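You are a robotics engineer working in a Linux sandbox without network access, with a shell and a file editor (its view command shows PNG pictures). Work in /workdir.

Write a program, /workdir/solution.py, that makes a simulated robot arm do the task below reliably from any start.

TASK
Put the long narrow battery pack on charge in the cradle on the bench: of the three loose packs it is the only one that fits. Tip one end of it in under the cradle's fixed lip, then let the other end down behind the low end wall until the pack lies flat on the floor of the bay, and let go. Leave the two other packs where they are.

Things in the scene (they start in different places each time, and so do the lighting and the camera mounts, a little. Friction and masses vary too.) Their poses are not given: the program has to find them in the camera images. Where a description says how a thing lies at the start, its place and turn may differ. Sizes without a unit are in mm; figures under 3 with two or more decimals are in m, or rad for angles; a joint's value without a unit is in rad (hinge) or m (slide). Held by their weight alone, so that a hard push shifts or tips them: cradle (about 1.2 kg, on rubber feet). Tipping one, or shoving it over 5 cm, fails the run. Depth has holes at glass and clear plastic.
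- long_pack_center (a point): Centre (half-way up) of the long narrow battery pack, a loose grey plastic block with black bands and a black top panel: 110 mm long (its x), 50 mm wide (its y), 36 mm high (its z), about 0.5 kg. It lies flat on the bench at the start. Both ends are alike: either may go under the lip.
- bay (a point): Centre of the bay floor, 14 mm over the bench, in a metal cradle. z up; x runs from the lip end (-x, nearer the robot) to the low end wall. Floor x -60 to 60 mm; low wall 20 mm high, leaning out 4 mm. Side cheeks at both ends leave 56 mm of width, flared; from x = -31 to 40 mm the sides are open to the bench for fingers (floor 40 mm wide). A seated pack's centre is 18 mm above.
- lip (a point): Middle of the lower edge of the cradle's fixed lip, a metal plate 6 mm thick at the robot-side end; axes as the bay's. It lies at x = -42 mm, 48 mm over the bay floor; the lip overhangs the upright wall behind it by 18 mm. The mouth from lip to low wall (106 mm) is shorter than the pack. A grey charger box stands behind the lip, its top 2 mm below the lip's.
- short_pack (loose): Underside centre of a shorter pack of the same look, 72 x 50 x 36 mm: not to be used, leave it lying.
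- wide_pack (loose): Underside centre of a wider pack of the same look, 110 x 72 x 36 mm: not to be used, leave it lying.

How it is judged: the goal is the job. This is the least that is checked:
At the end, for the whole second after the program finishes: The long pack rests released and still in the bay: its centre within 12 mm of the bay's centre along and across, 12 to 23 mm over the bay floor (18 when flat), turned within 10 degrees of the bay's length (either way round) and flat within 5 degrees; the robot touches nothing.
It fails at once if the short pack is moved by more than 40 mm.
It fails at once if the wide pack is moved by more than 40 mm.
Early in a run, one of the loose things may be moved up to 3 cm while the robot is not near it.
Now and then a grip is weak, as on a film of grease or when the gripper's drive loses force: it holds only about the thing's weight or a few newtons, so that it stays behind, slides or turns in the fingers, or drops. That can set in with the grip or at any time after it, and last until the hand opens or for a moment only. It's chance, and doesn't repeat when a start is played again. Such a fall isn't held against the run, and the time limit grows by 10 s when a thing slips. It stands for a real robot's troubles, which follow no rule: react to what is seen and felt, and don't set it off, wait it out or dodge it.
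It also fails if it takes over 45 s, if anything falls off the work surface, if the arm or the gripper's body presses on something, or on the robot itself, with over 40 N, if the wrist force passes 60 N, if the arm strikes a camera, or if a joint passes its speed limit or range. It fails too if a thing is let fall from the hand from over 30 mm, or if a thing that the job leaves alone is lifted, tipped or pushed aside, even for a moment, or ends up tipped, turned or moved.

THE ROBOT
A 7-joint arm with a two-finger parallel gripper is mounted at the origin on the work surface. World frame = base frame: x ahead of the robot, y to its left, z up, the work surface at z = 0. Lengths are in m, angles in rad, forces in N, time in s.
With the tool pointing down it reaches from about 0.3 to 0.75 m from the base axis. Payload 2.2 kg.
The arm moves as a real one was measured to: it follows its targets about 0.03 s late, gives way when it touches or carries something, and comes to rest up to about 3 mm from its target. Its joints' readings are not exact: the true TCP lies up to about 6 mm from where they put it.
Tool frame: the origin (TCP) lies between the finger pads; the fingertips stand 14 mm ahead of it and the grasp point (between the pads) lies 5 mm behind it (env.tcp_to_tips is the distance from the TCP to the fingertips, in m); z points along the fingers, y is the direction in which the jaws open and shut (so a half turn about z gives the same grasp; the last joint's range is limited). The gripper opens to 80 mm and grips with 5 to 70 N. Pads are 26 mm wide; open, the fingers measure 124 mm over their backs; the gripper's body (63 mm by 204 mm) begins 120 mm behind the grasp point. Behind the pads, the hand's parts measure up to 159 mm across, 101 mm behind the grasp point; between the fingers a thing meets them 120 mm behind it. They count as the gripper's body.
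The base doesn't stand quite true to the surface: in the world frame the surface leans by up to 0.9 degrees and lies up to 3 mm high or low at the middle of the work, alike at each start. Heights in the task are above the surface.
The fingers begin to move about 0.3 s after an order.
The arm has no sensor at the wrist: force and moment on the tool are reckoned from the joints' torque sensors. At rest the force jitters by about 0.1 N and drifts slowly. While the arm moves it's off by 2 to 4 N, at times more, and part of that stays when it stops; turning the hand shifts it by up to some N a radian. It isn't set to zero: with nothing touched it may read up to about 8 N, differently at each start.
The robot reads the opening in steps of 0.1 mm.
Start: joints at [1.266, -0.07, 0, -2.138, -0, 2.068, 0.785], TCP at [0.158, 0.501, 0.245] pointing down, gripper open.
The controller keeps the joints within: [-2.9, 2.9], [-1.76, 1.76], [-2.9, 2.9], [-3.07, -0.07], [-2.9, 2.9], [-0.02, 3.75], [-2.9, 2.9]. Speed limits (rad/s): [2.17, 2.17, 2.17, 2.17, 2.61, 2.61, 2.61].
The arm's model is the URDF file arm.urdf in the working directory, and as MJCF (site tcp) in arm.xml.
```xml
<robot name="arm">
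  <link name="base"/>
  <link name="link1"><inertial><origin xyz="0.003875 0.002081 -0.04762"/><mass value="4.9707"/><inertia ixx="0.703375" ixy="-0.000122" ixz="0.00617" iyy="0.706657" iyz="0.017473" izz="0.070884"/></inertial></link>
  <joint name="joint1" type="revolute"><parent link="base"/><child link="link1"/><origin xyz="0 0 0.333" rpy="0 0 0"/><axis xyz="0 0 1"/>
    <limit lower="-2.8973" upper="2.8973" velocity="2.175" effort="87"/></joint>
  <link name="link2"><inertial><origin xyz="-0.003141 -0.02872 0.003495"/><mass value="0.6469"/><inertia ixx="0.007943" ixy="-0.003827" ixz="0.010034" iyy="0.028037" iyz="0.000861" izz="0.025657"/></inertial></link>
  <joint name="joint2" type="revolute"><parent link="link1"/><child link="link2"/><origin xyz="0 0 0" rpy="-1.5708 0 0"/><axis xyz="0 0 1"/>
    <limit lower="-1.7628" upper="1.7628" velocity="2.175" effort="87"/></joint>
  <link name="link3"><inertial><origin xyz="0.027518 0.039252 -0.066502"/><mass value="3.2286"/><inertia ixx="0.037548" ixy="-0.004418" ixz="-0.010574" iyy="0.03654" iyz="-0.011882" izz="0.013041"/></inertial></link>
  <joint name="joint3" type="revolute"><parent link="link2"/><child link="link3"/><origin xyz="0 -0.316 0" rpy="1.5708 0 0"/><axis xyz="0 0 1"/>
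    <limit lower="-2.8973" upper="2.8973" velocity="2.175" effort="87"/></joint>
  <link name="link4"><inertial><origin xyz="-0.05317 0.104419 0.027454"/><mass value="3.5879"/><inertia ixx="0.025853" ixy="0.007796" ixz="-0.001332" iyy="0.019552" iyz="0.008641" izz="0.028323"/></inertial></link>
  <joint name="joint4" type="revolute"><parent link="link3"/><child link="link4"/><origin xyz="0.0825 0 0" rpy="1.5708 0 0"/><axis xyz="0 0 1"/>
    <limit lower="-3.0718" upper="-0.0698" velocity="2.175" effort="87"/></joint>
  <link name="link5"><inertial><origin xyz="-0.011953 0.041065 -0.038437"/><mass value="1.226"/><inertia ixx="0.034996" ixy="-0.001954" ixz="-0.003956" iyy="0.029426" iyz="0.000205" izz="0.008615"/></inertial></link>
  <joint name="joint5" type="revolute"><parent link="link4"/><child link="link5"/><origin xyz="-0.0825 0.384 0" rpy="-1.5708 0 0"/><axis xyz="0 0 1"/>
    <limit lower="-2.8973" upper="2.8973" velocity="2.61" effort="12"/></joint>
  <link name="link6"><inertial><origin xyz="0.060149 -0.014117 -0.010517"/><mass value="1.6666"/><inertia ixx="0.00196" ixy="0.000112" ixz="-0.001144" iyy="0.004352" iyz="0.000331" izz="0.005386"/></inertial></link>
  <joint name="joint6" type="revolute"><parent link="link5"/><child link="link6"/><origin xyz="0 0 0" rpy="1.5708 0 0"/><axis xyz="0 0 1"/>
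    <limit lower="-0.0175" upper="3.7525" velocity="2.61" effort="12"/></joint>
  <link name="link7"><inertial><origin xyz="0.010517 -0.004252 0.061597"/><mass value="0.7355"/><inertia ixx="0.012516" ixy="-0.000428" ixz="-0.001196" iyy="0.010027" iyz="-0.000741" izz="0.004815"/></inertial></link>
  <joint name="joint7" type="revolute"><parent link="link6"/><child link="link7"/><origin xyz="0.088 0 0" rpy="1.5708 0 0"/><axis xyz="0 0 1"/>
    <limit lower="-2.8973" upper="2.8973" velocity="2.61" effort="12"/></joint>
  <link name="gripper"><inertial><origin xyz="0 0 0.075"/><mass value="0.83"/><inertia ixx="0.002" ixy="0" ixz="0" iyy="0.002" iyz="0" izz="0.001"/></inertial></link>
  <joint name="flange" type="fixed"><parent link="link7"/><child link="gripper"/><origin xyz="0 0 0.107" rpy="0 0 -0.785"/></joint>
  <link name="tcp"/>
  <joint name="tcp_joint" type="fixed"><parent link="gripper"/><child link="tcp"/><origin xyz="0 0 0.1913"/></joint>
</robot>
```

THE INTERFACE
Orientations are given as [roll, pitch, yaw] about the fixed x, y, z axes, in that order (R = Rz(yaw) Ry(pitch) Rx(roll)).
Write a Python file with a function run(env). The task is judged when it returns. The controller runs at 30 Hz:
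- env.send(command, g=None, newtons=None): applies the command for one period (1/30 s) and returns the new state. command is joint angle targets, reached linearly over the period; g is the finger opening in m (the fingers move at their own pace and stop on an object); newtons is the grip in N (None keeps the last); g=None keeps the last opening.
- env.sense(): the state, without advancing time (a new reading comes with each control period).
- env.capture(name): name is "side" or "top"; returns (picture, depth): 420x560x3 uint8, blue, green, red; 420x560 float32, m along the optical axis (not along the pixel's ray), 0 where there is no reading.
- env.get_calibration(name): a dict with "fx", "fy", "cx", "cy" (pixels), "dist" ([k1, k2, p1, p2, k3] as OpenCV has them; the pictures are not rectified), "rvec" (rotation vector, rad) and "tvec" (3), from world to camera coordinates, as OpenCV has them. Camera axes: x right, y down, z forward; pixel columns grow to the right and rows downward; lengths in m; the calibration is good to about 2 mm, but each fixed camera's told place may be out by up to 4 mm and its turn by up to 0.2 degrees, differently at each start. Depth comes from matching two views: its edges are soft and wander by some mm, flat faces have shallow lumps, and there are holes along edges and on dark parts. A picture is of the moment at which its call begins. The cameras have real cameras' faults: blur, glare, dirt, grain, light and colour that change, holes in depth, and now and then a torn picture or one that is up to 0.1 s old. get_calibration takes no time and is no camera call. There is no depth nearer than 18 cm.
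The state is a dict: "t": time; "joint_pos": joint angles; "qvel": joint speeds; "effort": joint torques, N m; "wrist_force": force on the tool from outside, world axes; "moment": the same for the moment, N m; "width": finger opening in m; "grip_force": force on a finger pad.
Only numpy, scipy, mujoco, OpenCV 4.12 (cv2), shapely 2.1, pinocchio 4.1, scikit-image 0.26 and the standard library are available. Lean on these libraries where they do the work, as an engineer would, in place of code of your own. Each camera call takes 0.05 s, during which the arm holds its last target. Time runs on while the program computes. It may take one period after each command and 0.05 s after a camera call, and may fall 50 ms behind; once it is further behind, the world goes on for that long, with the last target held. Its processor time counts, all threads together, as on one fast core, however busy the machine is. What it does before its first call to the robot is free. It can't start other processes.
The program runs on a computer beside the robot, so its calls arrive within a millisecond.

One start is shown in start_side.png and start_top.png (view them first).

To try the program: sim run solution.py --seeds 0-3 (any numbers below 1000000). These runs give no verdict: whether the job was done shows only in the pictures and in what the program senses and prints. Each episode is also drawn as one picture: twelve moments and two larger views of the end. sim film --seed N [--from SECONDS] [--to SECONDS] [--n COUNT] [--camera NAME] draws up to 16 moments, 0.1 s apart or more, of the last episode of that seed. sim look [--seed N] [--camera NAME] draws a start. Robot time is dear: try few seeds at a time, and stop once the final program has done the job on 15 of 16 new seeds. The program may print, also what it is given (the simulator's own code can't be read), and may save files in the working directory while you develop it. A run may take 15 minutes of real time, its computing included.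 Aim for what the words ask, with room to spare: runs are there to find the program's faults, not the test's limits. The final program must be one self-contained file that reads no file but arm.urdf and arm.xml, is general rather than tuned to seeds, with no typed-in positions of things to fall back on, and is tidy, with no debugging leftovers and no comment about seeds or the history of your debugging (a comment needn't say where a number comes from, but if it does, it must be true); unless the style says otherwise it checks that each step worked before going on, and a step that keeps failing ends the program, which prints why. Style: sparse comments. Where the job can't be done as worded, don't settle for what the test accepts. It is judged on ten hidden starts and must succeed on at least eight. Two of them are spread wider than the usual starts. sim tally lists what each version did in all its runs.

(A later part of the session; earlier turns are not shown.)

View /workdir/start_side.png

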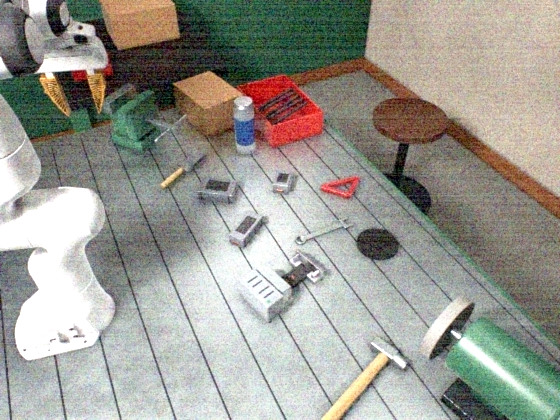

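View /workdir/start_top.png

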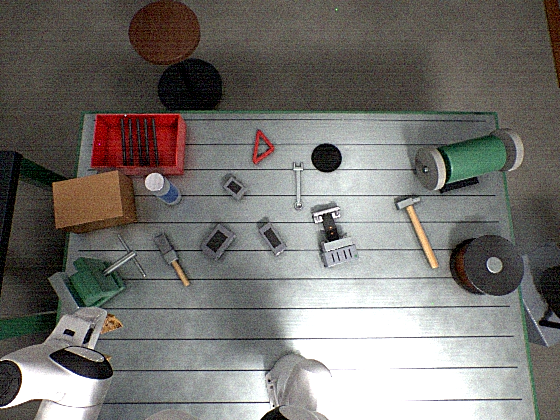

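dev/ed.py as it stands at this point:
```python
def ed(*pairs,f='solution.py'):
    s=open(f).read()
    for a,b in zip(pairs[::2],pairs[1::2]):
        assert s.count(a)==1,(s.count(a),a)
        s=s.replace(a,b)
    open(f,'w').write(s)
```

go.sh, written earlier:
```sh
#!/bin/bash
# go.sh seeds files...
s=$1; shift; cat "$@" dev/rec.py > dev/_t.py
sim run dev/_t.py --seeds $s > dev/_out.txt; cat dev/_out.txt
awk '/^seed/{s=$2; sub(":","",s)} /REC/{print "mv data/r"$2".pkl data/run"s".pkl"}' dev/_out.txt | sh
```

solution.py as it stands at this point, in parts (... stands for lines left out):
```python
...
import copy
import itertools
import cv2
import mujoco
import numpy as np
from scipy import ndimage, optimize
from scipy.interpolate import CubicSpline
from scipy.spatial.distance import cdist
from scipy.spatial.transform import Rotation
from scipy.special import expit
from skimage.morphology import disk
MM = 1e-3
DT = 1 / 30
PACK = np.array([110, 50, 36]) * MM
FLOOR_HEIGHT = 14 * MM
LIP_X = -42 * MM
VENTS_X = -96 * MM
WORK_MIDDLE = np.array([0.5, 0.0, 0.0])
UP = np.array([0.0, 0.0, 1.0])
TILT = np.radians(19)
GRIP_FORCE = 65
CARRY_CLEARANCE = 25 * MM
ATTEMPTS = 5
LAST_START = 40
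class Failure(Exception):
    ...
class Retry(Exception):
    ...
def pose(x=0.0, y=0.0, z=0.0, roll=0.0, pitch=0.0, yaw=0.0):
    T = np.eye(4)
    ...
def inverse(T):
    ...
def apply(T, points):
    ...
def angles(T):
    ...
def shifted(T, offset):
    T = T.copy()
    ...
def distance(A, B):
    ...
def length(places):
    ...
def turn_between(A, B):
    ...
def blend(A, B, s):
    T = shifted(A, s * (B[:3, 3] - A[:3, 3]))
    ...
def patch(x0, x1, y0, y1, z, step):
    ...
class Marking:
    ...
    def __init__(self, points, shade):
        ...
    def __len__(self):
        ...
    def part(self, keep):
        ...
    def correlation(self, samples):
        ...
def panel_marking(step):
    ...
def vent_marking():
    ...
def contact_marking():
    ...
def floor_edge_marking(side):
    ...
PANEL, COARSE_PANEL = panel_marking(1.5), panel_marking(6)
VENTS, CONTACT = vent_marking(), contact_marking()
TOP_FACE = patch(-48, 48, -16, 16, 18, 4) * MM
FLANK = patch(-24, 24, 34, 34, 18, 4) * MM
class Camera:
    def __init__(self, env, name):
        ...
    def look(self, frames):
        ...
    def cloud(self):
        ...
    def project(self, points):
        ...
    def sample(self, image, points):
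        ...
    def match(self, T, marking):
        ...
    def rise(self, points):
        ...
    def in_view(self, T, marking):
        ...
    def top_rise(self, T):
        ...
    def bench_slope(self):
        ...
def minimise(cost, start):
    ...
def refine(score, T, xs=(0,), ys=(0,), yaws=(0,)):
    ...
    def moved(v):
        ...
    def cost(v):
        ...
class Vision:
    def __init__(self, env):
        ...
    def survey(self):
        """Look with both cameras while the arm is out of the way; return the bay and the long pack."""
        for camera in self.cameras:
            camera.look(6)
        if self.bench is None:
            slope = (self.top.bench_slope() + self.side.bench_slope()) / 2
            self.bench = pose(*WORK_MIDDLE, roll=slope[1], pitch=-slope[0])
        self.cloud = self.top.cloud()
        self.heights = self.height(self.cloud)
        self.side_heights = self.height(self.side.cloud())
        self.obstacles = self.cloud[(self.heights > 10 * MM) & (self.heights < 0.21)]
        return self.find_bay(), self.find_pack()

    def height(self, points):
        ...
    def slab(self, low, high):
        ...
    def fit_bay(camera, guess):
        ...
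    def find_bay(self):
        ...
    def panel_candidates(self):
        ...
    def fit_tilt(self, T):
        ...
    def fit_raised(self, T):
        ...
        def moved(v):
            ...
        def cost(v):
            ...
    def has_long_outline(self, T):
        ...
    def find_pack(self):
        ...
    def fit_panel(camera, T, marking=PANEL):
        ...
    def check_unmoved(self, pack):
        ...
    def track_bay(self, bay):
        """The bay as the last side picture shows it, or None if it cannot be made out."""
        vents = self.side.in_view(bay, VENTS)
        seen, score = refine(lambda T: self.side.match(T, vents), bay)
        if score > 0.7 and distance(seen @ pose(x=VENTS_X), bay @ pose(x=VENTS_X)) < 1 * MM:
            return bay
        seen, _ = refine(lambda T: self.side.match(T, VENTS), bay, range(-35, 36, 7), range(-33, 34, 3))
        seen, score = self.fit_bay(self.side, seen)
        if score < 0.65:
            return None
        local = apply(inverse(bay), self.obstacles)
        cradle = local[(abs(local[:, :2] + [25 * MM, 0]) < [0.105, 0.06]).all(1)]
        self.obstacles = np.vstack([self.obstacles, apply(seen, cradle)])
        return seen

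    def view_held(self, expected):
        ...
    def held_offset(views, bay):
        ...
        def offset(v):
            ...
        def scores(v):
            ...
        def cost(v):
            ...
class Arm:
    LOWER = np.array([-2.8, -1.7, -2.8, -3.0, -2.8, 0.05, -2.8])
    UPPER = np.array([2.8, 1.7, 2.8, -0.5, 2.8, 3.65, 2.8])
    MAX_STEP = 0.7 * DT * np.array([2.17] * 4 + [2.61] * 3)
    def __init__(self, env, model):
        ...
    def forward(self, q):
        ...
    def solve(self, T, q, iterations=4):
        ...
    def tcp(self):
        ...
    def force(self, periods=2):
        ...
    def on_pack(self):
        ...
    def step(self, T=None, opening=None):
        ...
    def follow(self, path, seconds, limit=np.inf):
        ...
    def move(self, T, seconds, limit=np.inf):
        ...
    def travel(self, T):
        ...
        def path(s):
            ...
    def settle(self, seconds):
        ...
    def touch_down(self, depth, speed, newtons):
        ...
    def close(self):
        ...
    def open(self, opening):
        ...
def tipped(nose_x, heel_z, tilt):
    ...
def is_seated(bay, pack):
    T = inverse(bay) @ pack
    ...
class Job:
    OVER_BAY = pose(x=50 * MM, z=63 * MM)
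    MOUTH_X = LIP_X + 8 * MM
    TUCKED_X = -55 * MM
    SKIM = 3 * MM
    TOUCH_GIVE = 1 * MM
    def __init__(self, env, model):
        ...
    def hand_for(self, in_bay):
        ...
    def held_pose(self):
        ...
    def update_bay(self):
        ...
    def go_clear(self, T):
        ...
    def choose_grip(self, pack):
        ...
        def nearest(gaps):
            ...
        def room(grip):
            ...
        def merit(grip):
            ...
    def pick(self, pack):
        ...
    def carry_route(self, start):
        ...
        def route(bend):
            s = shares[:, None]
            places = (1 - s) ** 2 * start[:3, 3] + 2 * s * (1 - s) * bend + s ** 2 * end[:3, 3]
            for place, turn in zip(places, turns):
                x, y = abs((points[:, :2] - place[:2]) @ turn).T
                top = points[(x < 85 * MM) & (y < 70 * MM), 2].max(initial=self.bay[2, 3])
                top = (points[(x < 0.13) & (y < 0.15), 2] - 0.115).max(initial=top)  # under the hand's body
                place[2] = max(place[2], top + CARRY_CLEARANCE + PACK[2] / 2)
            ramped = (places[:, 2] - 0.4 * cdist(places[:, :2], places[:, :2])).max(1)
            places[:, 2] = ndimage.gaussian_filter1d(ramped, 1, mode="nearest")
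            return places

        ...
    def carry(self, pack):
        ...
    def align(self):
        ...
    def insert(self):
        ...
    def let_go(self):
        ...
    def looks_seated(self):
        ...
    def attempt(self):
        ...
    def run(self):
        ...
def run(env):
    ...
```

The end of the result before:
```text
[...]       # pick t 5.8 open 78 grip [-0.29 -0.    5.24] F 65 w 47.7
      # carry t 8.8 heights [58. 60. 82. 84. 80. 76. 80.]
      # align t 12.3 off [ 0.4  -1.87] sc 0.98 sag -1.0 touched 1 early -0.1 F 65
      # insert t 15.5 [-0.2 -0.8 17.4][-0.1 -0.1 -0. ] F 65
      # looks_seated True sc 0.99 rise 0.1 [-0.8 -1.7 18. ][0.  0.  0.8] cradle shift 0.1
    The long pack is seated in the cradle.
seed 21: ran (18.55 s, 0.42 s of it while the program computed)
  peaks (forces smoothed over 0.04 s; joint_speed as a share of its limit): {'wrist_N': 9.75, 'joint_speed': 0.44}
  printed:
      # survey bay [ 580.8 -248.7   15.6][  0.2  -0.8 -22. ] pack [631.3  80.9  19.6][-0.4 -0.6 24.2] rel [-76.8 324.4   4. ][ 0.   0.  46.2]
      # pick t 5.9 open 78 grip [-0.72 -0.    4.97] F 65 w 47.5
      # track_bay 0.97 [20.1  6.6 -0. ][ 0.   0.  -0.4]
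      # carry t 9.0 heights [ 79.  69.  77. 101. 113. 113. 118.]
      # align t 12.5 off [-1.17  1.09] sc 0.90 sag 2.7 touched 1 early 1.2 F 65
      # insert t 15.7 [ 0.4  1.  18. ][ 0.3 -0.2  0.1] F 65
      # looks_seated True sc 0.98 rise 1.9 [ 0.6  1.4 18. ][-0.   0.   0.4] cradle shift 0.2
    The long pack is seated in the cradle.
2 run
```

```bash
cd /workdir; PYTHONPATH=dev python - <<'E'
from ed import ed
ed("""        self.cloud = self.top.cloud()
        self.heights""","""        self.map_heights()
        bay = self.find_bay()
        self.map_heights()  # again, as finding the bay adjusts the cameras
        return bay, self.find_pack()

    def map_heights(self):
        self.cloud = self.top.cloud()
        self.heights""","        return self.find_bay(), self.find_pack()\n","",
"(x < 85 * MM)","(x < 74 * MM)",
"""        cradle = local[(abs(local[:, :2] + [25 * MM, 0]) < [0.105, 0.06]).all(1)]
        self.obstacles = np.vstack([self.obstacles, apply(seen, cradle)])
""","""        cradle = (abs(local[:, :2] + [25 * MM, 0]) < [0.105, 0.06]).all(1)
        self.obstacles[cradle] = apply(seen, local[cradle])
""")
E
dev/go.sh 21-22 solution.py | grep -e carry -e seat -e seed; awk 'length>120' solution.py; python -m pyflakes solution.py; sed -n '1,/^def tipped/p' solution.py
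```

```text
seed 21: ran (18.4 s, 0.37 s of it while the program computed)
      # carry t 8.9 heights [ 64.  61.  69.  92. 109. 103. 115.]
      # looks_seated True sc 0.98 rise 1.3 [ 0.3  1.9 18. ][ 0.   0.  -0.5] cradle shift 0.1
    The long pack is seated in the cradle.
seed 22: ran (17.71 s, 0.24 s of it while the program computed)
      # carry t 8.2 heights [59. 72. 83. 82. 69. 72. 80.]
      # looks_seated True sc 0.99 rise -1.2 [-1.6 -1.1 18. ][0.  0.  0.8] cradle shift 0.4
    The long pack is seated in the cradle.
seed 21 drawn, picture: /workdir/pics/film_39_21.png
seed 22 drawn, picture: /workdir/pics/film_39_22.png
"""Put the long battery pack in its charging cradle.

Depth finds the pack and the cradle; their markings give the exact poses. Over the bay the side
camera measures the held pack against the cradle, which cancels the camera's and the arm's errors,
and a touch on the floor gives the height. After a mishap the pack is set down and picked up anew.

Poses are 4x4 matrices in the world frame. A pack's frame is at its centre.
"""
import copy
import itertools

import cv2
import mujoco
import numpy as np
from scipy import ndimage, optimize
from scipy.interpolate import CubicSpline
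from scipy.spatial.distance import cdist
from scipy.spatial.transform import Rotation
from scipy.special import expit
from skimage.morphology import disk

MM = 1e-3
DT = 1 / 30
PACK = np.array([110, 50, 36]) * MM
FLOOR_HEIGHT = 14 * MM
LIP_X = -42 * MM
VENTS_X = -96 * MM
WORK_MIDDLE = np.array([0.5, 0.0, 0.0])
UP = np.array([0.0, 0.0, 1.0])
TILT = np.radians(19)
GRIP_FORCE = 65
CARRY_CLEARANCE = 25 * MM
ATTEMPTS = 5
LAST_START = 40


class Failure(Exception):
    """The job cannot go on."""


class Retry(Exception):
    """A step did not work; look again and start over."""


def pose(x=0.0, y=0.0, z=0.0, roll=0.0, pitch=0.0, yaw=0.0):
    T = np.eye(4)
    T[:3, :3] = Rotation.from_euler("xyz", [roll, pitch, yaw]).as_matrix()
    T[:3, 3] = x, y, z
    return T


def inverse(T):
    return np.linalg.inv(T)


def apply(T, points):
    return points @ T[:3, :3].T + T[:3, 3]


def angles(T):
    return Rotation.from_matrix(T[:3, :3]).as_euler("xyz")


def shifted(T, offset):
    T = T.copy()
    T[:3, 3] += offset
    return T


def distance(A, B):
    return np.linalg.norm(A[:3, 3] - B[:3, 3])


def length(places):
    return np.linalg.norm(np.diff(places, axis=0), axis=1).sum()


def turn_between(A, B):
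    return Rotation.from_matrix(B[:3, :3] @ A[:3, :3].T).as_rotvec()


def blend(A, B, s):
    T = shifted(A, s * (B[:3, 3] - A[:3, 3]))
    T[:3, :3] = Rotation.from_rotvec(s * turn_between(A, B)).as_matrix() @ A[:3, :3]
    return T


def patch(x0, x1, y0, y1, z, step):
    """Grid of points on a level rectangle; arguments and result in mm."""
    x, y = np.meshgrid(np.arange(x0, x1 + 1e-6, step), np.arange(y0, y1 + 1e-6, step))
    return np.column_stack([x.ravel(), y.ravel(), np.full(x.size, z)])


class Marking:
    """Points on a thing with the brightness expected at each, matched under uneven light."""

    def __init__(self, points, shade):
        self.points, self.shade = points, shade
        weights = np.exp(-np.minimum(cdist(points, points, "sqeuclidean") / (2 * (8 * MM) ** 2), 20), dtype=np.float32)
        self.smooth = weights / weights.sum(0)
        self.pattern = shade - shade @ self.smooth

    def __len__(self):
        return len(self.points)

    def part(self, keep):
        return self if keep.all() else Marking(self.points[keep], self.shade[keep])

    def correlation(self, samples):
        if len(self) < 20:
            return 0.0
        a, b = samples / (samples @ self.smooth), self.pattern - self.pattern.mean()
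        a -= a.mean(-1, keepdims=True)
        return a @ b / np.sqrt((a * a).sum(-1) * (b @ b) + 1e-12)


def panel_marking(step):
    p = patch(-42, 42, -21, 21, 18, step)
    inside = np.minimum(33.5 - abs(p[:, 0]), 15 - abs(p[:, 1]))
    return Marking(p[inside < 8] * MM, -expit(inside[inside < 8]))


def vent_marking():
    p = patch(-21, 21, -36, 36, 52, 2)
    slots = sum(np.exp(-(p[:, 1] - y) ** 2 / 8) for y in (-30, -12, 12, 30))
    return Marking(p * MM + [VENTS_X, 0, 0], -slots * expit(15 - abs(p[:, 0])))


def contact_marking():
    p = patch(2, 18, -12, 12, 0.5, 1)
    return Marking(p * MM, np.exp(-(p[:, 0] - 10) ** 2 / 10) * expit(5 - abs(p[:, 1])))


def floor_edge_marking(side):
    p = patch(-6, 33, 14, 26, 0, 1.5)
    return Marking(p * [1, side, 1] * MM, expit(p[:, 1] - 20))


PANEL, COARSE_PANEL = panel_marking(1.5), panel_marking(6)
VENTS, CONTACT = vent_marking(), contact_marking()
TOP_FACE = patch(-48, 48, -16, 16, 18, 4) * MM
FLANK = patch(-24, 24, 34, 34, 18, 4) * MM


class Camera:
    def __init__(self, env, name):
        self.env, self.name = env, name
        c = env.get_calibration(name)
        self.K = np.array([[c["fx"], 0, c["cx"]], [0, c["fy"], c["cy"]], [0, 0, 1]])
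        self.dist = np.asarray(c["dist"], float)
        self.R = cv2.Rodrigues(np.asarray(c["rvec"], float))[0]
        self.place = -self.R.T @ np.ravel(c["tvec"])
        pixels = np.stack(np.meshgrid(np.arange(560.0), np.arange(420.0)), -1)
        flat = cv2.undistortPoints(pixels.reshape(-1, 1, 2), self.K, self.dist).reshape(420, 560, 2)
        self.rays = (np.dstack([flat, np.ones((420, 560))]) @ self.R).astype(np.float32)
        self.depth_scale = 1.0

    def look(self, frames):
        """Merge several frames, leaving out each pixel's darkest and brightest value."""
        shots = [self.env.capture(self.name) for _ in range(frames)]
        grey = np.array([cv2.cvtColor(s[0], cv2.COLOR_BGR2GRAY) for s in shots], np.float32)
        self.grey = (grey.sum(0) - grey.min(0) - grey.max(0)) / (frames - 2) + 5
        depth = np.array([s[1] for s in shots])
        count = (depth > 0).sum(0)
        self.depth = np.where(count > 0, depth.sum(0) / np.maximum(count, 1), np.nan).astype(np.float32)

    def cloud(self):
        return self.rays * (self.depth * self.depth_scale)[..., None] + self.place.astype(np.float32)

    def project(self, points):
        p = (points - self.place) @ self.R.T
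        x, y = p[..., 0] / p[..., 2], p[..., 1] / p[..., 2]
        k1, k2, p1, p2, k3 = self.dist
        r = x * x + y * y
        k = 1 + r * (k1 + r * (k2 + r * k3))
        u = x * k + 2 * p1 * x * y + p2 * (r + 2 * x * x)
        v = y * k + 2 * p2 * x * y + p1 * (r + 2 * y * y)
        return self.K[1, 1] * v + self.K[1, 2], self.K[0, 0] * u + self.K[0, 2]

    def sample(self, image, points):
        return ndimage.map_coordinates(image, self.project(points), order=1, mode="nearest")

    def match(self, T, marking):
        return marking.correlation(self.sample(self.grey, apply(T, marking.points)))

    def rise(self, points):
        """Height of what is seen along each point's ray, above that point."""
        expected = (points - self.place) @ self.R[2]
        seen = self.sample(self.depth, points) * self.depth_scale
        return (1 - seen / expected) * (self.place[2] - points[:, 2])

    def in_view(self, T, marking):
        """The part of a marking that nothing hides."""
        points = apply(T, marking.points)
        hidden = np.zeros(len(points), bool)
        for margin in np.vstack([self.R[:2], -self.R[:2]]) * 3 * MM:
            hidden |= ~(self.rise(points + margin) < 12 * MM)
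        return marking.part(~hidden)

    def top_rise(self, T):
        """How far the visible top of a pack lies above where pose T puts it."""
        rise = self.rise(apply(T, TOP_FACE))
        rise = rise[rise < 8 * MM]
        return np.median(rise) if len(rise) > 0.15 * len(TOP_FACE) else 0.0

    def bench_slope(self):
        """Slope of the bench; its known height also fixes the depth scale."""
        p = self.cloud()[::3, ::3].reshape(-1, 3) - WORK_MIDDLE
        p = p[(abs(p) < [0.3, 0.45, 0.035]).all(1)]
        A = np.column_stack([p[:, :2], np.ones(len(p))])
        plane = np.array([0, 0, np.median(p[:, 2])])
        for limit in (12, 6, 4, 4):
            near = abs(A @ plane - p[:, 2]) < limit * MM
            plane = np.linalg.lstsq(A[near], p[near, 2], rcond=None)[0]
        self.depth_scale *= float(self.place[2] / (self.place[2] - plane[2]))
        return plane[:2]


def minimise(cost, start):
    simplex = np.vstack([start, start + 1.5 * np.eye(len(start))])
    return optimize.minimize(cost, start, method="Nelder-Mead",
                             options={"initial_simplex": simplex, "xatol": 0.1, "fatol": 1e-3, "maxfev": 300})


def refine(score, T, xs=(0,), ys=(0,), yaws=(0,)):
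    """Slide and turn T in its own plane to the best score, from a grid of starts (mm, degrees)."""
    def moved(v):
        c, s = np.cos(np.radians(v[2])), np.sin(np.radians(v[2]))
        return T @ np.array([[c, -s, 0, v[0] * MM], [s, c, 0, v[1] * MM], [0, 0, 1, 0], [0, 0, 0, 1]])

    def cost(v):
        return -score(moved(v))

    best = minimise(cost, np.array(min(itertools.product(xs, ys, yaws), key=cost), float))
    return moved(best.x), -best.fun


class Vision:
    def __init__(self, env):
        self.top, self.side = self.cameras = Camera(env, "top"), Camera(env, "side")
        self.bench = None

    def survey(self):
        """Look with both cameras while the arm is out of the way; return the bay and the long pack."""
        for camera in self.cameras:
            camera.look(6)
        if self.bench is None:
            slope = (self.top.bench_slope() + self.side.bench_slope()) / 2
            self.bench = pose(*WORK_MIDDLE, roll=slope[1], pitch=-slope[0])
        self.map_heights()
        bay = self.find_bay()
        self.map_heights()  # again, as finding the bay adjusts the cameras
        return bay, self.find_pack()

    def map_heights(self):
        self.cloud = self.top.cloud()
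        self.heights = self.height(self.cloud)
        self.side_heights = self.height(self.side.cloud())
        self.obstacles = self.cloud[(self.heights > 10 * MM) & (self.heights < 0.21)]

    def height(self, points):
        return (points - self.bench[:3, 3]) @ self.bench[:3, 2]

    def slab(self, low, high):
        """Pixels of the top picture that are within reach and between two heights."""
        reach = np.hypot(self.cloud[..., 0], self.cloud[..., 1])
        mask = (self.heights > low) & (self.heights < high) & (reach > 0.22) & (reach < 0.88)
        return cv2.morphologyEx(mask.astype(np.uint8), cv2.MORPH_CLOSE, np.ones((3, 3), np.uint8))

    @staticmethod
    def fit_bay(camera, guess):
        to_vents, back = pose(x=VENTS_X), pose(x=-VENTS_X)
        far_edge = floor_edge_marking(-np.sign(apply(inverse(guess), camera.place)[1]))
        T, score = refine(lambda T: camera.match(T @ back, VENTS), guess @ to_vents,
                          range(-12, 13, 6), range(-18, 19, 3), (-6, 0, 6))
        parts = [(0.6, VENTS)]
        for weight, marking in (0.15, CONTACT), (0.25, far_edge):
            if len(camera.in_view(T @ back, marking)) > 0.8 * len(marking):
                parts.append((weight, marking))
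        T, _ = refine(lambda T: sum(w * camera.match(T @ back, m) for w, m in parts), T, yaws=range(-3, 4))
        return T @ back, score

    def find_bay(self):
        mask = cv2.morphologyEx(self.slab(56 * MM, 78 * MM), cv2.MORPH_OPEN, disk(9).astype(np.uint8))
        labels, count = ndimage.label(mask)
        best, best_score = None, 0.55
        for label in range(1, count + 1):
            points = self.cloud[labels == label]
            if len(points) > 2000:
                continue
            x, y, _ = np.nanmean(points, 0)
            box = self.bench @ pose(x - WORK_MIDDLE[0], y, FLOOR_HEIGHT, yaw=np.arctan2(y, x))
            to_bay = pose(x=82 * MM)
            box, _ = refine(lambda T: self.top.match(T @ to_bay, VENTS), box,
                            (-16, -8, 0, 8), range(-6, 7, 3), range(-84, 85, 7))
            T, score = self.fit_bay(self.top, box @ to_bay)
            if score > best_score:
                best, best_score = T, score
        if best is None:
            raise Retry("the cradle is not seen")
        other, score = self.fit_bay(self.side, best)
        if score < 0.55:
            raise Retry("the side camera does not confirm the cradle")
        half_gap = (other - best)[:3, 3] / 2
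        self.top.place += half_gap  # from here on the cameras agree at the bay
        self.side.place -= half_gap
        return blend(best, other, 0.5)

    def panel_candidates(self):
        """Level poses, on raised faces, that look most like the long pack's panel."""
        room = cv2.distanceTransform(self.slab(22 * MM, 115 * MM), cv2.DIST_L2, 3)
        centres = self.cloud[::2, ::2][room[::2, ::2] > 5] - UP * PACK[2] / 2
        centres = centres[np.isfinite(centres[:, 0])]
        yaws = np.radians(np.arange(0, 180, 15))
        turned = [apply(pose(yaw=yaw), COARSE_PANEL.points) for yaw in yaws]
        scores = np.array([COARSE_PANEL.correlation(self.top.sample(self.top.grey, centres[:, None] + points))
                           for points in turned])
        for _ in range(6):
            turn, i = np.unravel_index(scores.argmax(), scores.shape)
            yield pose(*centres[i], yaw=yaws[turn])
            scores[:, np.linalg.norm(centres - centres[i], axis=1) < 25 * MM] = -1

    def fit_tilt(self, T):
        """Lay T's top face into the plane that the depth shows there."""
        rise = self.top.rise(apply(T, TOP_FACE))
        A = np.column_stack([TOP_FACE[:, :2], np.ones(len(rise))])
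        use = np.isfinite(rise) & (abs(TOP_FACE[:, 0]) < 33 * MM)
        for _ in range(3):
            plane = np.linalg.lstsq(A[use], rise[use], rcond=None)[0]
            use = abs(A @ plane - rise) < 4 * MM
        return T @ pose(z=plane[2], roll=np.arctan(plane[1]), pitch=-np.arctan(plane[0]))

    def fit_raised(self, T):
        """Fit all six freedoms of a pack that is not flat on the bench."""
        views = [(camera, camera.in_view(T, PANEL)) for camera in self.cameras]

        def moved(v):
            return T @ pose(*v[:3] * MM, *np.radians(v[3:]))

        def cost(v):
            M = moved(v)
            return sum(np.fmin((camera.rise(apply(M, TOP_FACE)) / (8 * MM)) ** 2, 1).mean() / 2
                       - camera.match(M, panel) for camera, panel in views)

        return moved(minimise(cost, np.zeros(6)).x)

    def has_long_outline(self, T):
        covered = np.mean(~(self.top.rise(apply(T, TOP_FACE)) < -10 * MM))
        narrow = min(np.mean(~(abs(self.top.rise(apply(T, FLANK * [1, side, 1]))) < 8 * MM)) for side in (1, -1))
        return covered > 0.88 and narrow > 0.4

    def find_pack(self):
        best, best_score = None, 0.8
        for T in self.panel_candidates():
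            T, score = refine(lambda T: self.top.match(T, PANEL), self.fit_tilt(T), (-3, 0, 3), (-3, 0, 3), (-5, 0, 5))
            if score < 0.55:
                continue
            T = self.fit_tilt(T)
            on_bench = inverse(self.bench) @ T
            if abs(on_bench[2, 3] - PACK[2] / 2) < 5 * MM and on_bench[2, 2] > np.cos(np.radians(12)):
                T = self.bench @ pose(*on_bench[:2, 3], PACK[2] / 2, yaw=angles(on_bench)[2])
            else:
                T = self.fit_raised(T)
            top, top_score = self.fit_panel(self.top, T)
            side, side_score = self.fit_panel(self.side, T)
            score = max((top_score + side_score) / 2, top_score - 0.1)
            if score > best_score and self.has_long_outline(top):
                best, best_score = blend(top, side, 0.5 if side_score > 0.7 else 0), score
            if best_score > 0.9:
                break
        if best is None:
            raise Retry("the long pack is not seen lying panel up")
        return best if best[:2, 0] @ best[:2, 3] > 0 else best @ pose(yaw=np.pi)

    @staticmethod
    def fit_panel(camera, T, marking=PANEL):
        panel = camera.in_view(T, marking)
        return refine(lambda T: camera.match(T, panel), T, (-4, 0, 4), (-4, 0, 4))

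    def check_unmoved(self, pack):
        """With the hand over the pack, make sure that it and its neighbours lie as surveyed."""
        self.side.look(4)
        cloud = self.side.cloud()
        heights = self.height(cloud)
        tall = ndimage.binary_dilation(~(np.maximum(heights, self.side_heights) < 80 * MM), iterations=4)
        near = np.linalg.norm(cloud - pack[:3, 3], axis=-1) < 0.11
        changed = ndimage.binary_erosion((abs(heights - self.side_heights) > 15 * MM) & near & ~tall)
        seen, score = self.fit_panel(self.side, pack)
        if changed.sum() > 8 or (score > 0.7 and distance(seen, pack) > 4 * MM):
            raise Retry("something on the bench has moved")

    def track_bay(self, bay):
        """The bay as the last side picture shows it, or None if it cannot be made out."""
        vents = self.side.in_view(bay, VENTS)
        seen, score = refine(lambda T: self.side.match(T, vents), bay)
        if score > 0.7 and distance(seen @ pose(x=VENTS_X), bay @ pose(x=VENTS_X)) < 1 * MM:
            return bay
        seen, _ = refine(lambda T: self.side.match(T, VENTS), bay, range(-35, 36, 7), range(-33, 34, 3))
        seen, score = self.fit_bay(self.side, seen)
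        if score < 0.65:
            return None
        local = apply(inverse(bay), self.obstacles)
        cradle = (abs(local[:, :2] + [25 * MM, 0]) < [0.105, 0.06]).all(1)
        self.obstacles[cradle] = apply(seen, local[cradle])
        return seen

    def view_held(self, expected):
        self.side.look(5)
        return copy.copy(self.side), expected

    @staticmethod
    def held_offset(views, bay):
        """Level shift from where the arm believes the pack to be to where the side camera sees it."""
        def offset(v):
            return bay[:3, :2] @ v * MM

        def scores(v):
            return np.array([camera.match(shifted(T, offset(v)), panel) for (camera, T), panel in zip(views, panels)])

        def cost(v):
            return np.log(1.05 - np.maximum(scores(v), 0) ** 2) @ shares

        shift = np.zeros(2)
        for starts in (range(-15, 16, 3), (0,)):
            panels = [camera.in_view(shifted(T, offset(shift)), PANEL) for camera, T in views]
            shares = np.array([len(panel) / len(PANEL) for panel in panels])
            shift = minimise(cost, min((shift + v for v in itertools.product(starts, starts)), key=cost)).x
        return offset(shift), max(scores(shift) * (shares > 0.15))


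class Arm:
    LOWER = np.array([-2.8, -1.7, -2.8, -3.0, -2.8, 0.05, -2.8])
    UPPER = np.array([2.8, 1.7, 2.8, -0.5, 2.8, 3.65, 2.8])
    MAX_STEP = 0.7 * DT * np.array([2.17] * 4 + [2.61] * 3)

    def __init__(self, env, model):
        self.env, self.model, self.data = env, model, mujoco.MjData(model)
        self.state = env.sense()
        self.q = np.array(self.state["joint_pos"])
        self.target = self.forward(self.q)
        self.trim = np.zeros(7)
        self.forces = [self.state["wrist_force"]]
        self.holding = False

    def forward(self, q):
        self.data.qpos[:] = q
        mujoco.mj_kinematics(self.model, self.data)
        T = np.eye(4)
        T[:3, :3], T[:3, 3] = self.data.site("tcp").xmat.reshape(3, 3), self.data.site("tcp").xpos
        return T

    def solve(self, T, q, iterations=4):
        J = np.zeros((6, 7))
        for _ in range(iterations):
            now = self.forward(q)
            mujoco.mj_comPos(self.model, self.data)
            mujoco.mj_jacSite(self.model, self.data, J[:3], J[3:], self.model.site("tcp").id)
            J[:, 2] = 0  # the elbow stays upright
            error = np.r_[T[:3, 3] - now[:3, 3], turn_between(now, T)]
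            step = J.T @ np.linalg.solve(J @ J.T + 1e-4 * np.eye(6), error)
            q = np.clip(q + step / max(1, abs(step).max() / 0.3), self.LOWER, self.UPPER)
        return q

    @property
    def tcp(self):
        return self.forward(self.state["joint_pos"])

    def force(self, periods=2):
        return np.mean(self.forces[-periods:], axis=0)

    def on_pack(self):
        return -8 * MM < self.state["width"] - PACK[1] < 5 * MM

    def step(self, T=None, opening=None):
        if T is not None:
            self.target = T
        change = self.solve(self.target, self.q) - self.q
        self.q = self.q + change / max(1, (abs(change) / self.MAX_STEP).max())
        self.state = self.env.send(self.q + self.trim, opening, GRIP_FORCE)
        self.forces.append(self.state["wrist_force"])
        if self.holding and not self.on_pack():
            self.holding = False
            raise Retry("the pack slipped out of the fingers")

    def follow(self, path, seconds, limit=np.inf):
        """Ease along path(0..1); stop and return False if the force changes by more than the limit."""
        rest = self.force(4)
        for s in np.linspace(0, 1, int(seconds / DT) + 2)[1:]:
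            self.step(path(s * s * (3 - 2 * s)))
            if np.linalg.norm(self.force() - rest) > limit:
                return False
        return True

    def move(self, T, seconds, limit=np.inf):
        start = self.target
        return self.follow(lambda s: blend(start, T, s), seconds, limit)

    def travel(self, T):
        """Free move that keeps near the higher end's height for most of the way."""
        start = self.target
        climb = T[2, 3] - start[2, 3]

        def path(s):
            lowness = 1 - s if climb > 0 else s
            return shifted(blend(start, T, s), UP * abs(climb) * (lowness - lowness ** 3))

        self.follow(path, 0.5 + max(distance(start, T) / 0.42, np.linalg.norm(turn_between(start, T)) / 1.4))

    def settle(self, seconds):
        """Hold still and trim out the sag."""
        for i in range(round(seconds / DT)):
            if i > 1:
                self.trim = np.clip(self.trim + 0.25 * (self.q - self.state["joint_pos"]), -0.02, 0.02)
            self.step()

    def touch_down(self, depth, speed, newtons):
        """Go down until something bears the given force; False if nothing does within the depth."""
        for i in range(round(depth / (speed * DT))):
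            self.step(shifted(self.target, -UP * speed * DT))
            if i <= 5:  # the joints' friction takes a moment to reverse
                rest = self.force(3)[2]
            elif self.force()[2] - rest > newtons:
                return True
        return False

    def close(self):
        self.step(opening=0.0)
        widths = []
        for i in range(45):
            self.step()
            widths.append(self.state["width"])
            if i > 14 and np.ptp(widths[-4:]) < 0.15 * MM:
                break
        if not self.on_pack():
            raise Retry(f"the fingers closed to {widths[-1] / MM:.0f} mm, not on the pack")
        self.holding = True

    def open(self, opening):
        self.holding = False
        self.step(opening=opening)
        for _ in range(45):
            if self.state["width"] > opening - 2 * MM:
                return
            self.step()
        raise Failure("the gripper does not open")


def tipped(nose_x, heel_z, tilt):
```

```bash
cd /workdir; PYTHONPATH=dev python - <<'E'
from ed import ed
ed("(x < 0.13) & (y < 0.15), 2] - 0.115)","(x < 0.09) & (y < 0.125), 2] - 0.125)",
"disk(9)","disk(8)",
"""        return cv2.morphologyEx(mask.astype(np.uint8), cv2.MORPH_CLOSE, np.ones((3, 3), np.uint8))
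""","""        enclosed = cv2.morphologyEx(mask.astype(np.uint8), cv2.MORPH_CLOSE, np.ones((11, 11), np.uint8))
        return mask | (enclosed & np.isnan(self.heights))
""")
E
cat > dev/fin.py <<'E'
import sys,glob,os,cv2,numpy as np
t=[]
for s in sys.argv[1:]:
    im=cv2.imread(max(glob.glob(f'pics/film_*_{s}.png'),key=os.path.getmtime))[830:1050,790:1060].astype(float)
    im=cv2.resize(((im/np.percentile(im,99)).clip(0,1)**.75*255).astype(np.uint8),None,fx=1.6,fy=1.6,interpolation=cv2.INTER_CUBIC);cv2.putText(im,s,(4,18),0,.6,(0,0,255),2);t.append(im)
cv2.imwrite('pics/fin.png',np.vstack([np.hstack(t[i:i+4]) for i in range(0,len(t),4)]))
E
md5sum solution.py; sim run solution.py --seeds 100-107 | grep -v drawn; python dev/fin.py $(seq 100 107)
```

View /workdir/pics/fin.png

```text
d107e5de7517487e0c48b5e9558f6ada  solution.py
seed 100: ran (17.93 s, 0.5 s of it while the program computed)
  peaks (forces smoothed over 0.04 s; joint_speed as a share of its limit): {'wrist_N': 10.7, 'joint_speed': 0.48}
  printed:
    The long pack is seated in the cradle.
seed 101: ran (17.76 s, 0.36 s of it while the program computed)
  peaks (forces smoothed over 0.04 s; joint_speed as a share of its limit): {'wrist_N': 6.8, 'joint_speed': 0.42}
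  printed:
    The long pack is seated in the cradle.
seed 102: ran (24.54 s, 0.68 s of it while the program computed)
  peaks (forces smoothed over 0.04 s; joint_speed as a share of its limit): {'wrist_N': 9.52, 'joint_speed': 0.42}
  printed:
    3.6 s: something on the bench has moved
    The long pack is seated in the cradle.
seed 103: ran (18.05 s, 0.52 s of it while the program computed)
  peaks (forces smoothed over 0.04 s; joint_speed as a share of its limit): {'wrist_N': 8.3, 'joint_speed': 0.44}
  printed:
    The long pack is seated in the cradle.
seed 104: ran (20.34 s, 0.47 s of it while the program computed)
  peaks (forces smoothed over 0.04 s; joint_speed as a share of its limit): {'wrist_N': 8.57, 'joint_speed': 0.56}
  printed:
    The long pack is seated in the cradle.
seed 105: ran (17.68 s, 0.42 s of it while the program computed)
  peaks (forces smoothed over 0.04 s; joint_speed as a share of its limit): {'wrist_N': 7.97, 'joint_speed': 0.4}
  printed:
    The long pack is seated in the cradle.
seed 106: ran (18.64 s, 0.34 s of it while the program computed)
  peaks (forces smoothed over 0.04 s; joint_speed as a share of its limit): {'wrist_N': 6.85, 'joint_speed': 0.38}
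  printed:
    The long pack is seated in the cradle.
seed 107: ran (18.65 s, 0.32 s of it while the program computed)
  peaks (forces smoothed over 0.04 s; joint_speed as a share of its limit): {'wrist_N': 8.08, 'joint_speed': 0.58}
  printed:
    The long pack is seated in the cradle.
8 run
```

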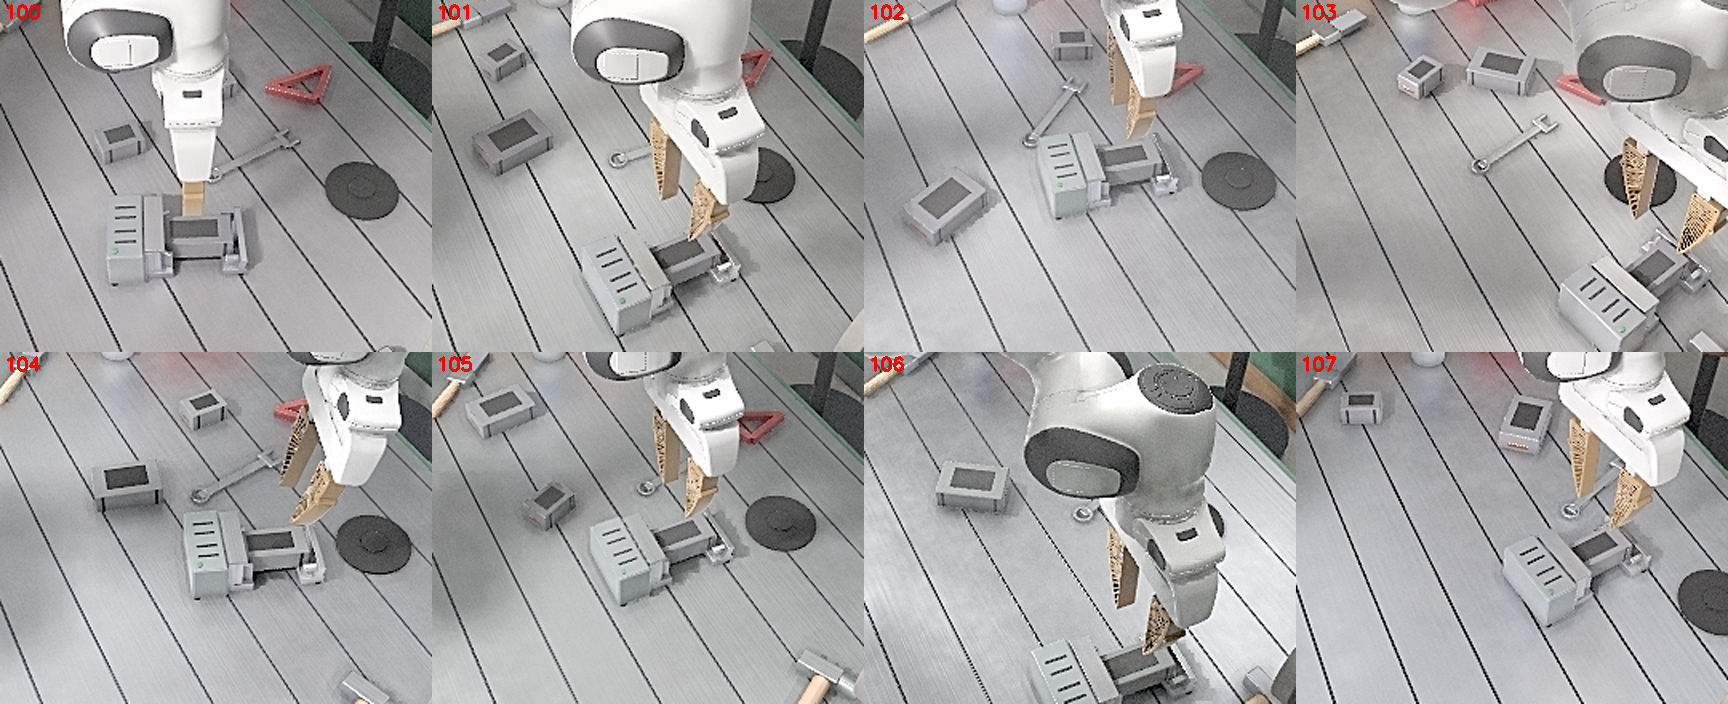

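```bash
cd /workdir; sim run solution.py --seeds 108-115 | grep -v drawn; python dev/fin.py $(seq 108 115); md5sum solution.py; sim tally | tail -25
```

View /workdir/pics/fin.png

```text
seed 108: ran (17.91 s, 0.38 s of it while the program computed)
  peaks (forces smoothed over 0.04 s; joint_speed as a share of its limit): {'wrist_N': 6.79, 'joint_speed': 0.5}
  printed:
    The long pack is seated in the cradle.
seed 109: ran (18.39 s, 0.46 s of it while the program computed)
  peaks (forces smoothed over 0.04 s; joint_speed as a share of its limit): {'wrist_N': 7.95, 'joint_speed': 0.54}
  printed:
    The long pack is seated in the cradle.
seed 110: ran (19.15 s, 0.42 s of it while the program computed)
  peaks (forces smoothed over 0.04 s; joint_speed as a share of its limit): {'wrist_N': 9.17, 'joint_speed': 0.48}
  printed:
    The long pack is seated in the cradle.
seed 111: ran (19.66 s, 0.42 s of it while the program computed)
  peaks (forces smoothed over 0.04 s; joint_speed as a share of its limit): {'wrist_N': 7.14, 'joint_speed': 0.52}
  printed:
    The long pack is seated in the cradle.
seed 112: ran (19.0 s, 0.33 s of it while the program computed)
  peaks (forces smoothed over 0.04 s; joint_speed as a share of its limit): {'wrist_N': 8.18, 'joint_speed': 0.4}
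  printed:
    The long pack is seated in the cradle.
seed 113: ran (33.24 s, 0.62 s of it while the program computed)
  peaks (forces smoothed over 0.04 s; joint_speed as a share of its limit): {'wrist_N': 10.84, 'joint_speed': 0.67}
  printed:
    12.3 s: the pack is not where it should be in the fingers
    The long pack is seated in the cradle.
seed 114: ran (18.63 s, 0.33 s of it while the program computed)
  peaks (forces smoothed over 0.04 s; joint_speed as a share of its limit): {'wrist_N': 7.48, 'joint_speed': 0.49}
  printed:
    The long pack is seated in the cradle.
seed 115: ran (19.07 s, 0.47 s of it while the program computed)
  peaks (forces smoothed over 0.04 s; joint_speed as a share of its limit): {'wrist_N': 7.46, 'joint_speed': 0.65}
  printed:
    The long pack is seated in the cradle.
8 run
d107e5de7517487e0c48b5e9558f6ada  solution.py
version 1, dev/grab.py: 6 runs, on seeds 0-5; peak wrist force 0 N, highest fall 0 mm, largest shift of a thing to be left alone 0 mm
version 2, dev/_t.py: 3 runs, on seeds 2-4; peak wrist force 30 N, highest fall 0 mm, largest shift of a thing to be left alone 0 mm
version 3, dev/_t.py: 3 runs, on seeds 0-2; peak wrist force 10 N, highest fall 2 mm, largest shift of a thing to be left alone 0 mm
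version 4, dev/_t.py: 4 runs, on seeds 0-3; peak wrist force 12 N, highest fall 0 mm, largest shift of a thing to be left alone 0 mm
version 5, dev/_t.py: 8 runs, on seeds 4-11; peak wrist force 11 N, highest fall 0 mm, largest shift of a thing to be left alone 0 mm
version 6, dev/_t.py: 6 runs, on seeds 12-17; peak wrist force 15 N, highest fall 76 mm, largest shift of a thing to be left alone 0 mm
version 7, dev/_t.py: 1 runs, on seeds 12; peak wrist force 8 N, highest fall 71 mm, largest shift of a thing to be left alone 0 mm
version 8, dev/_t.py: 2 runs, on seeds 14,18; peak wrist force 7 N, highest fall 0 mm, largest shift of a thing to be left alone 0 mm
version 9, dev/_t.py: 2 runs, on seeds 12,19; peak wrist force 8 N, highest fall 39 mm, largest shift of a thing to be left alone 0 mm
version 10, dev/_t.py: 2 runs, on seeds 20-21; peak wrist force 10 N, highest fall 0 mm, largest shift of a thing to be left alone 0 mm
version 11, dev/_t.py: 2 runs, on seeds 21-22; peak wrist force 9 N, highest fall 0 mm, largest shift of a thing to be left alone 0 mm
version 12, solution.py as it stands: 16 runs, on seeds 100-115; peak wrist force 11 N, highest fall 0 mm, largest shift of a thing to be left alone 0 mm
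```

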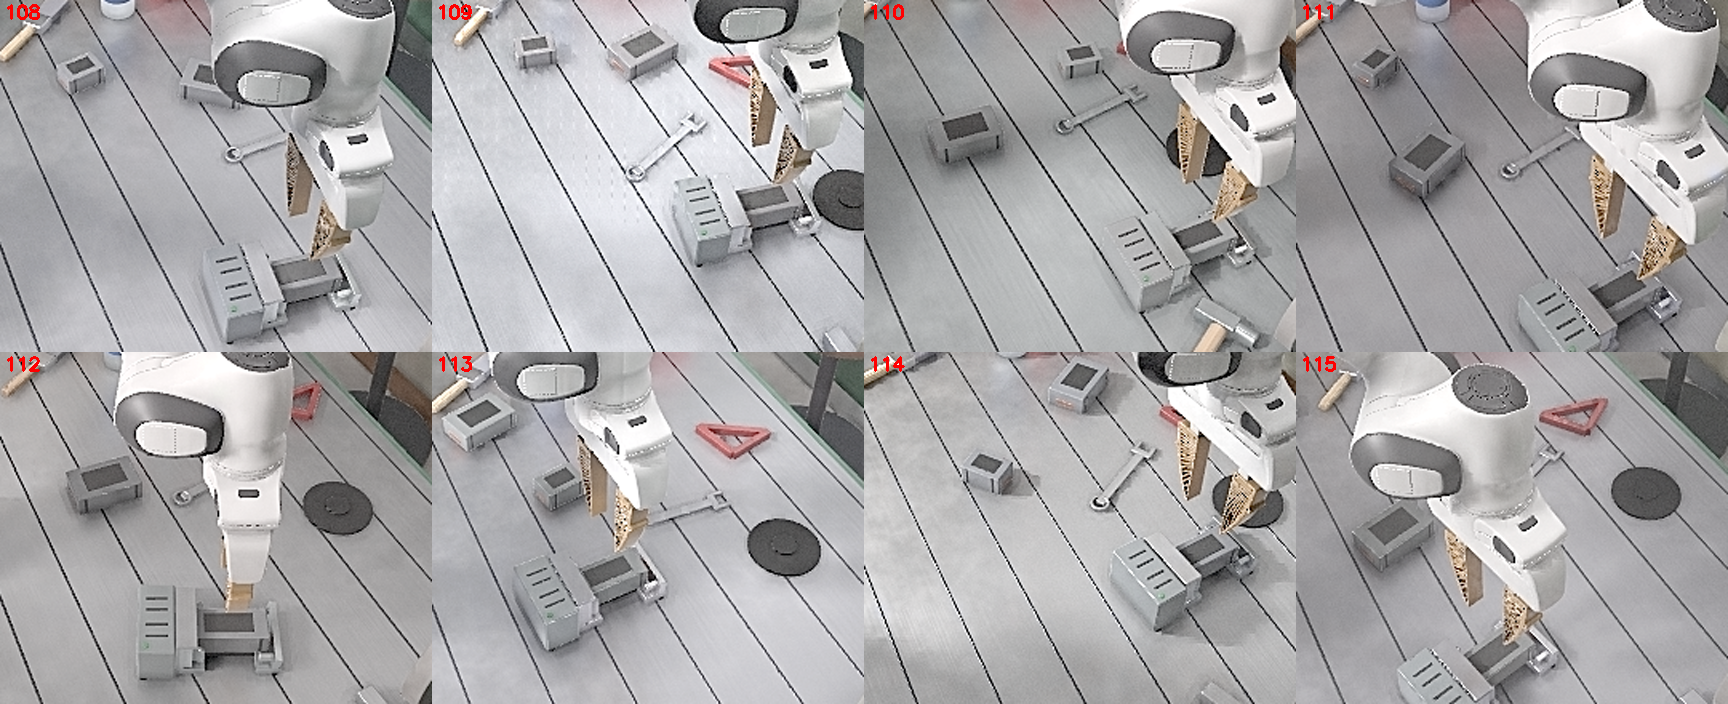

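```bash
cd /workdir; p=$(sim film --seed 113 --from 8.5 --to 14 --n 6 --camera side | sed 's/.*: //'); cp $p pics/d.png; rm -rf data __pycache__
```

View /workdir/pics/d.png

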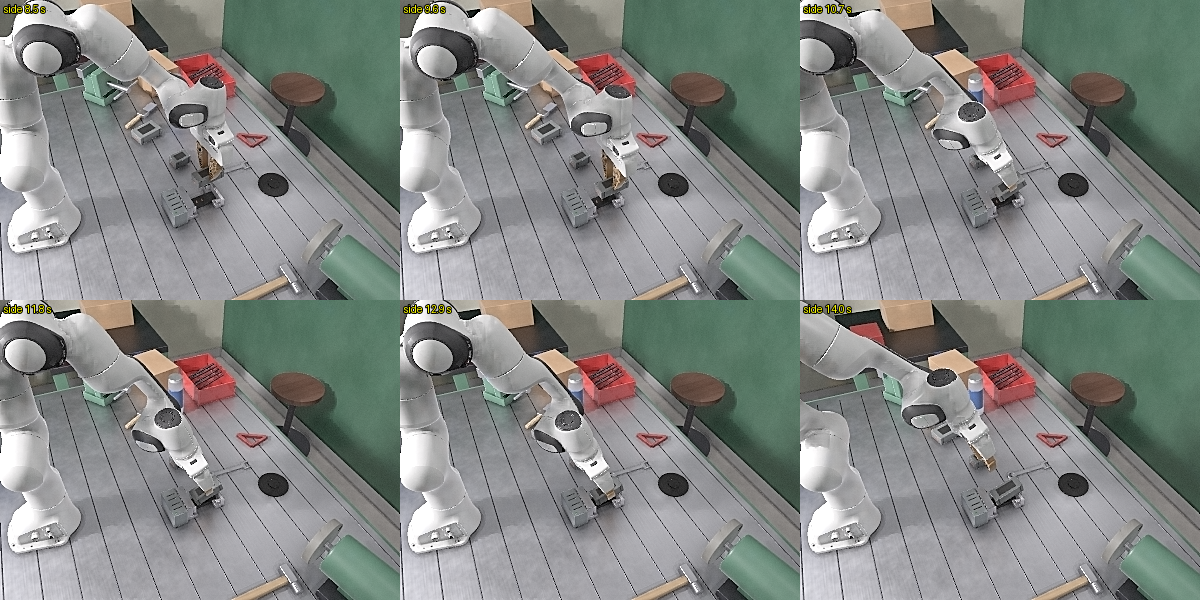

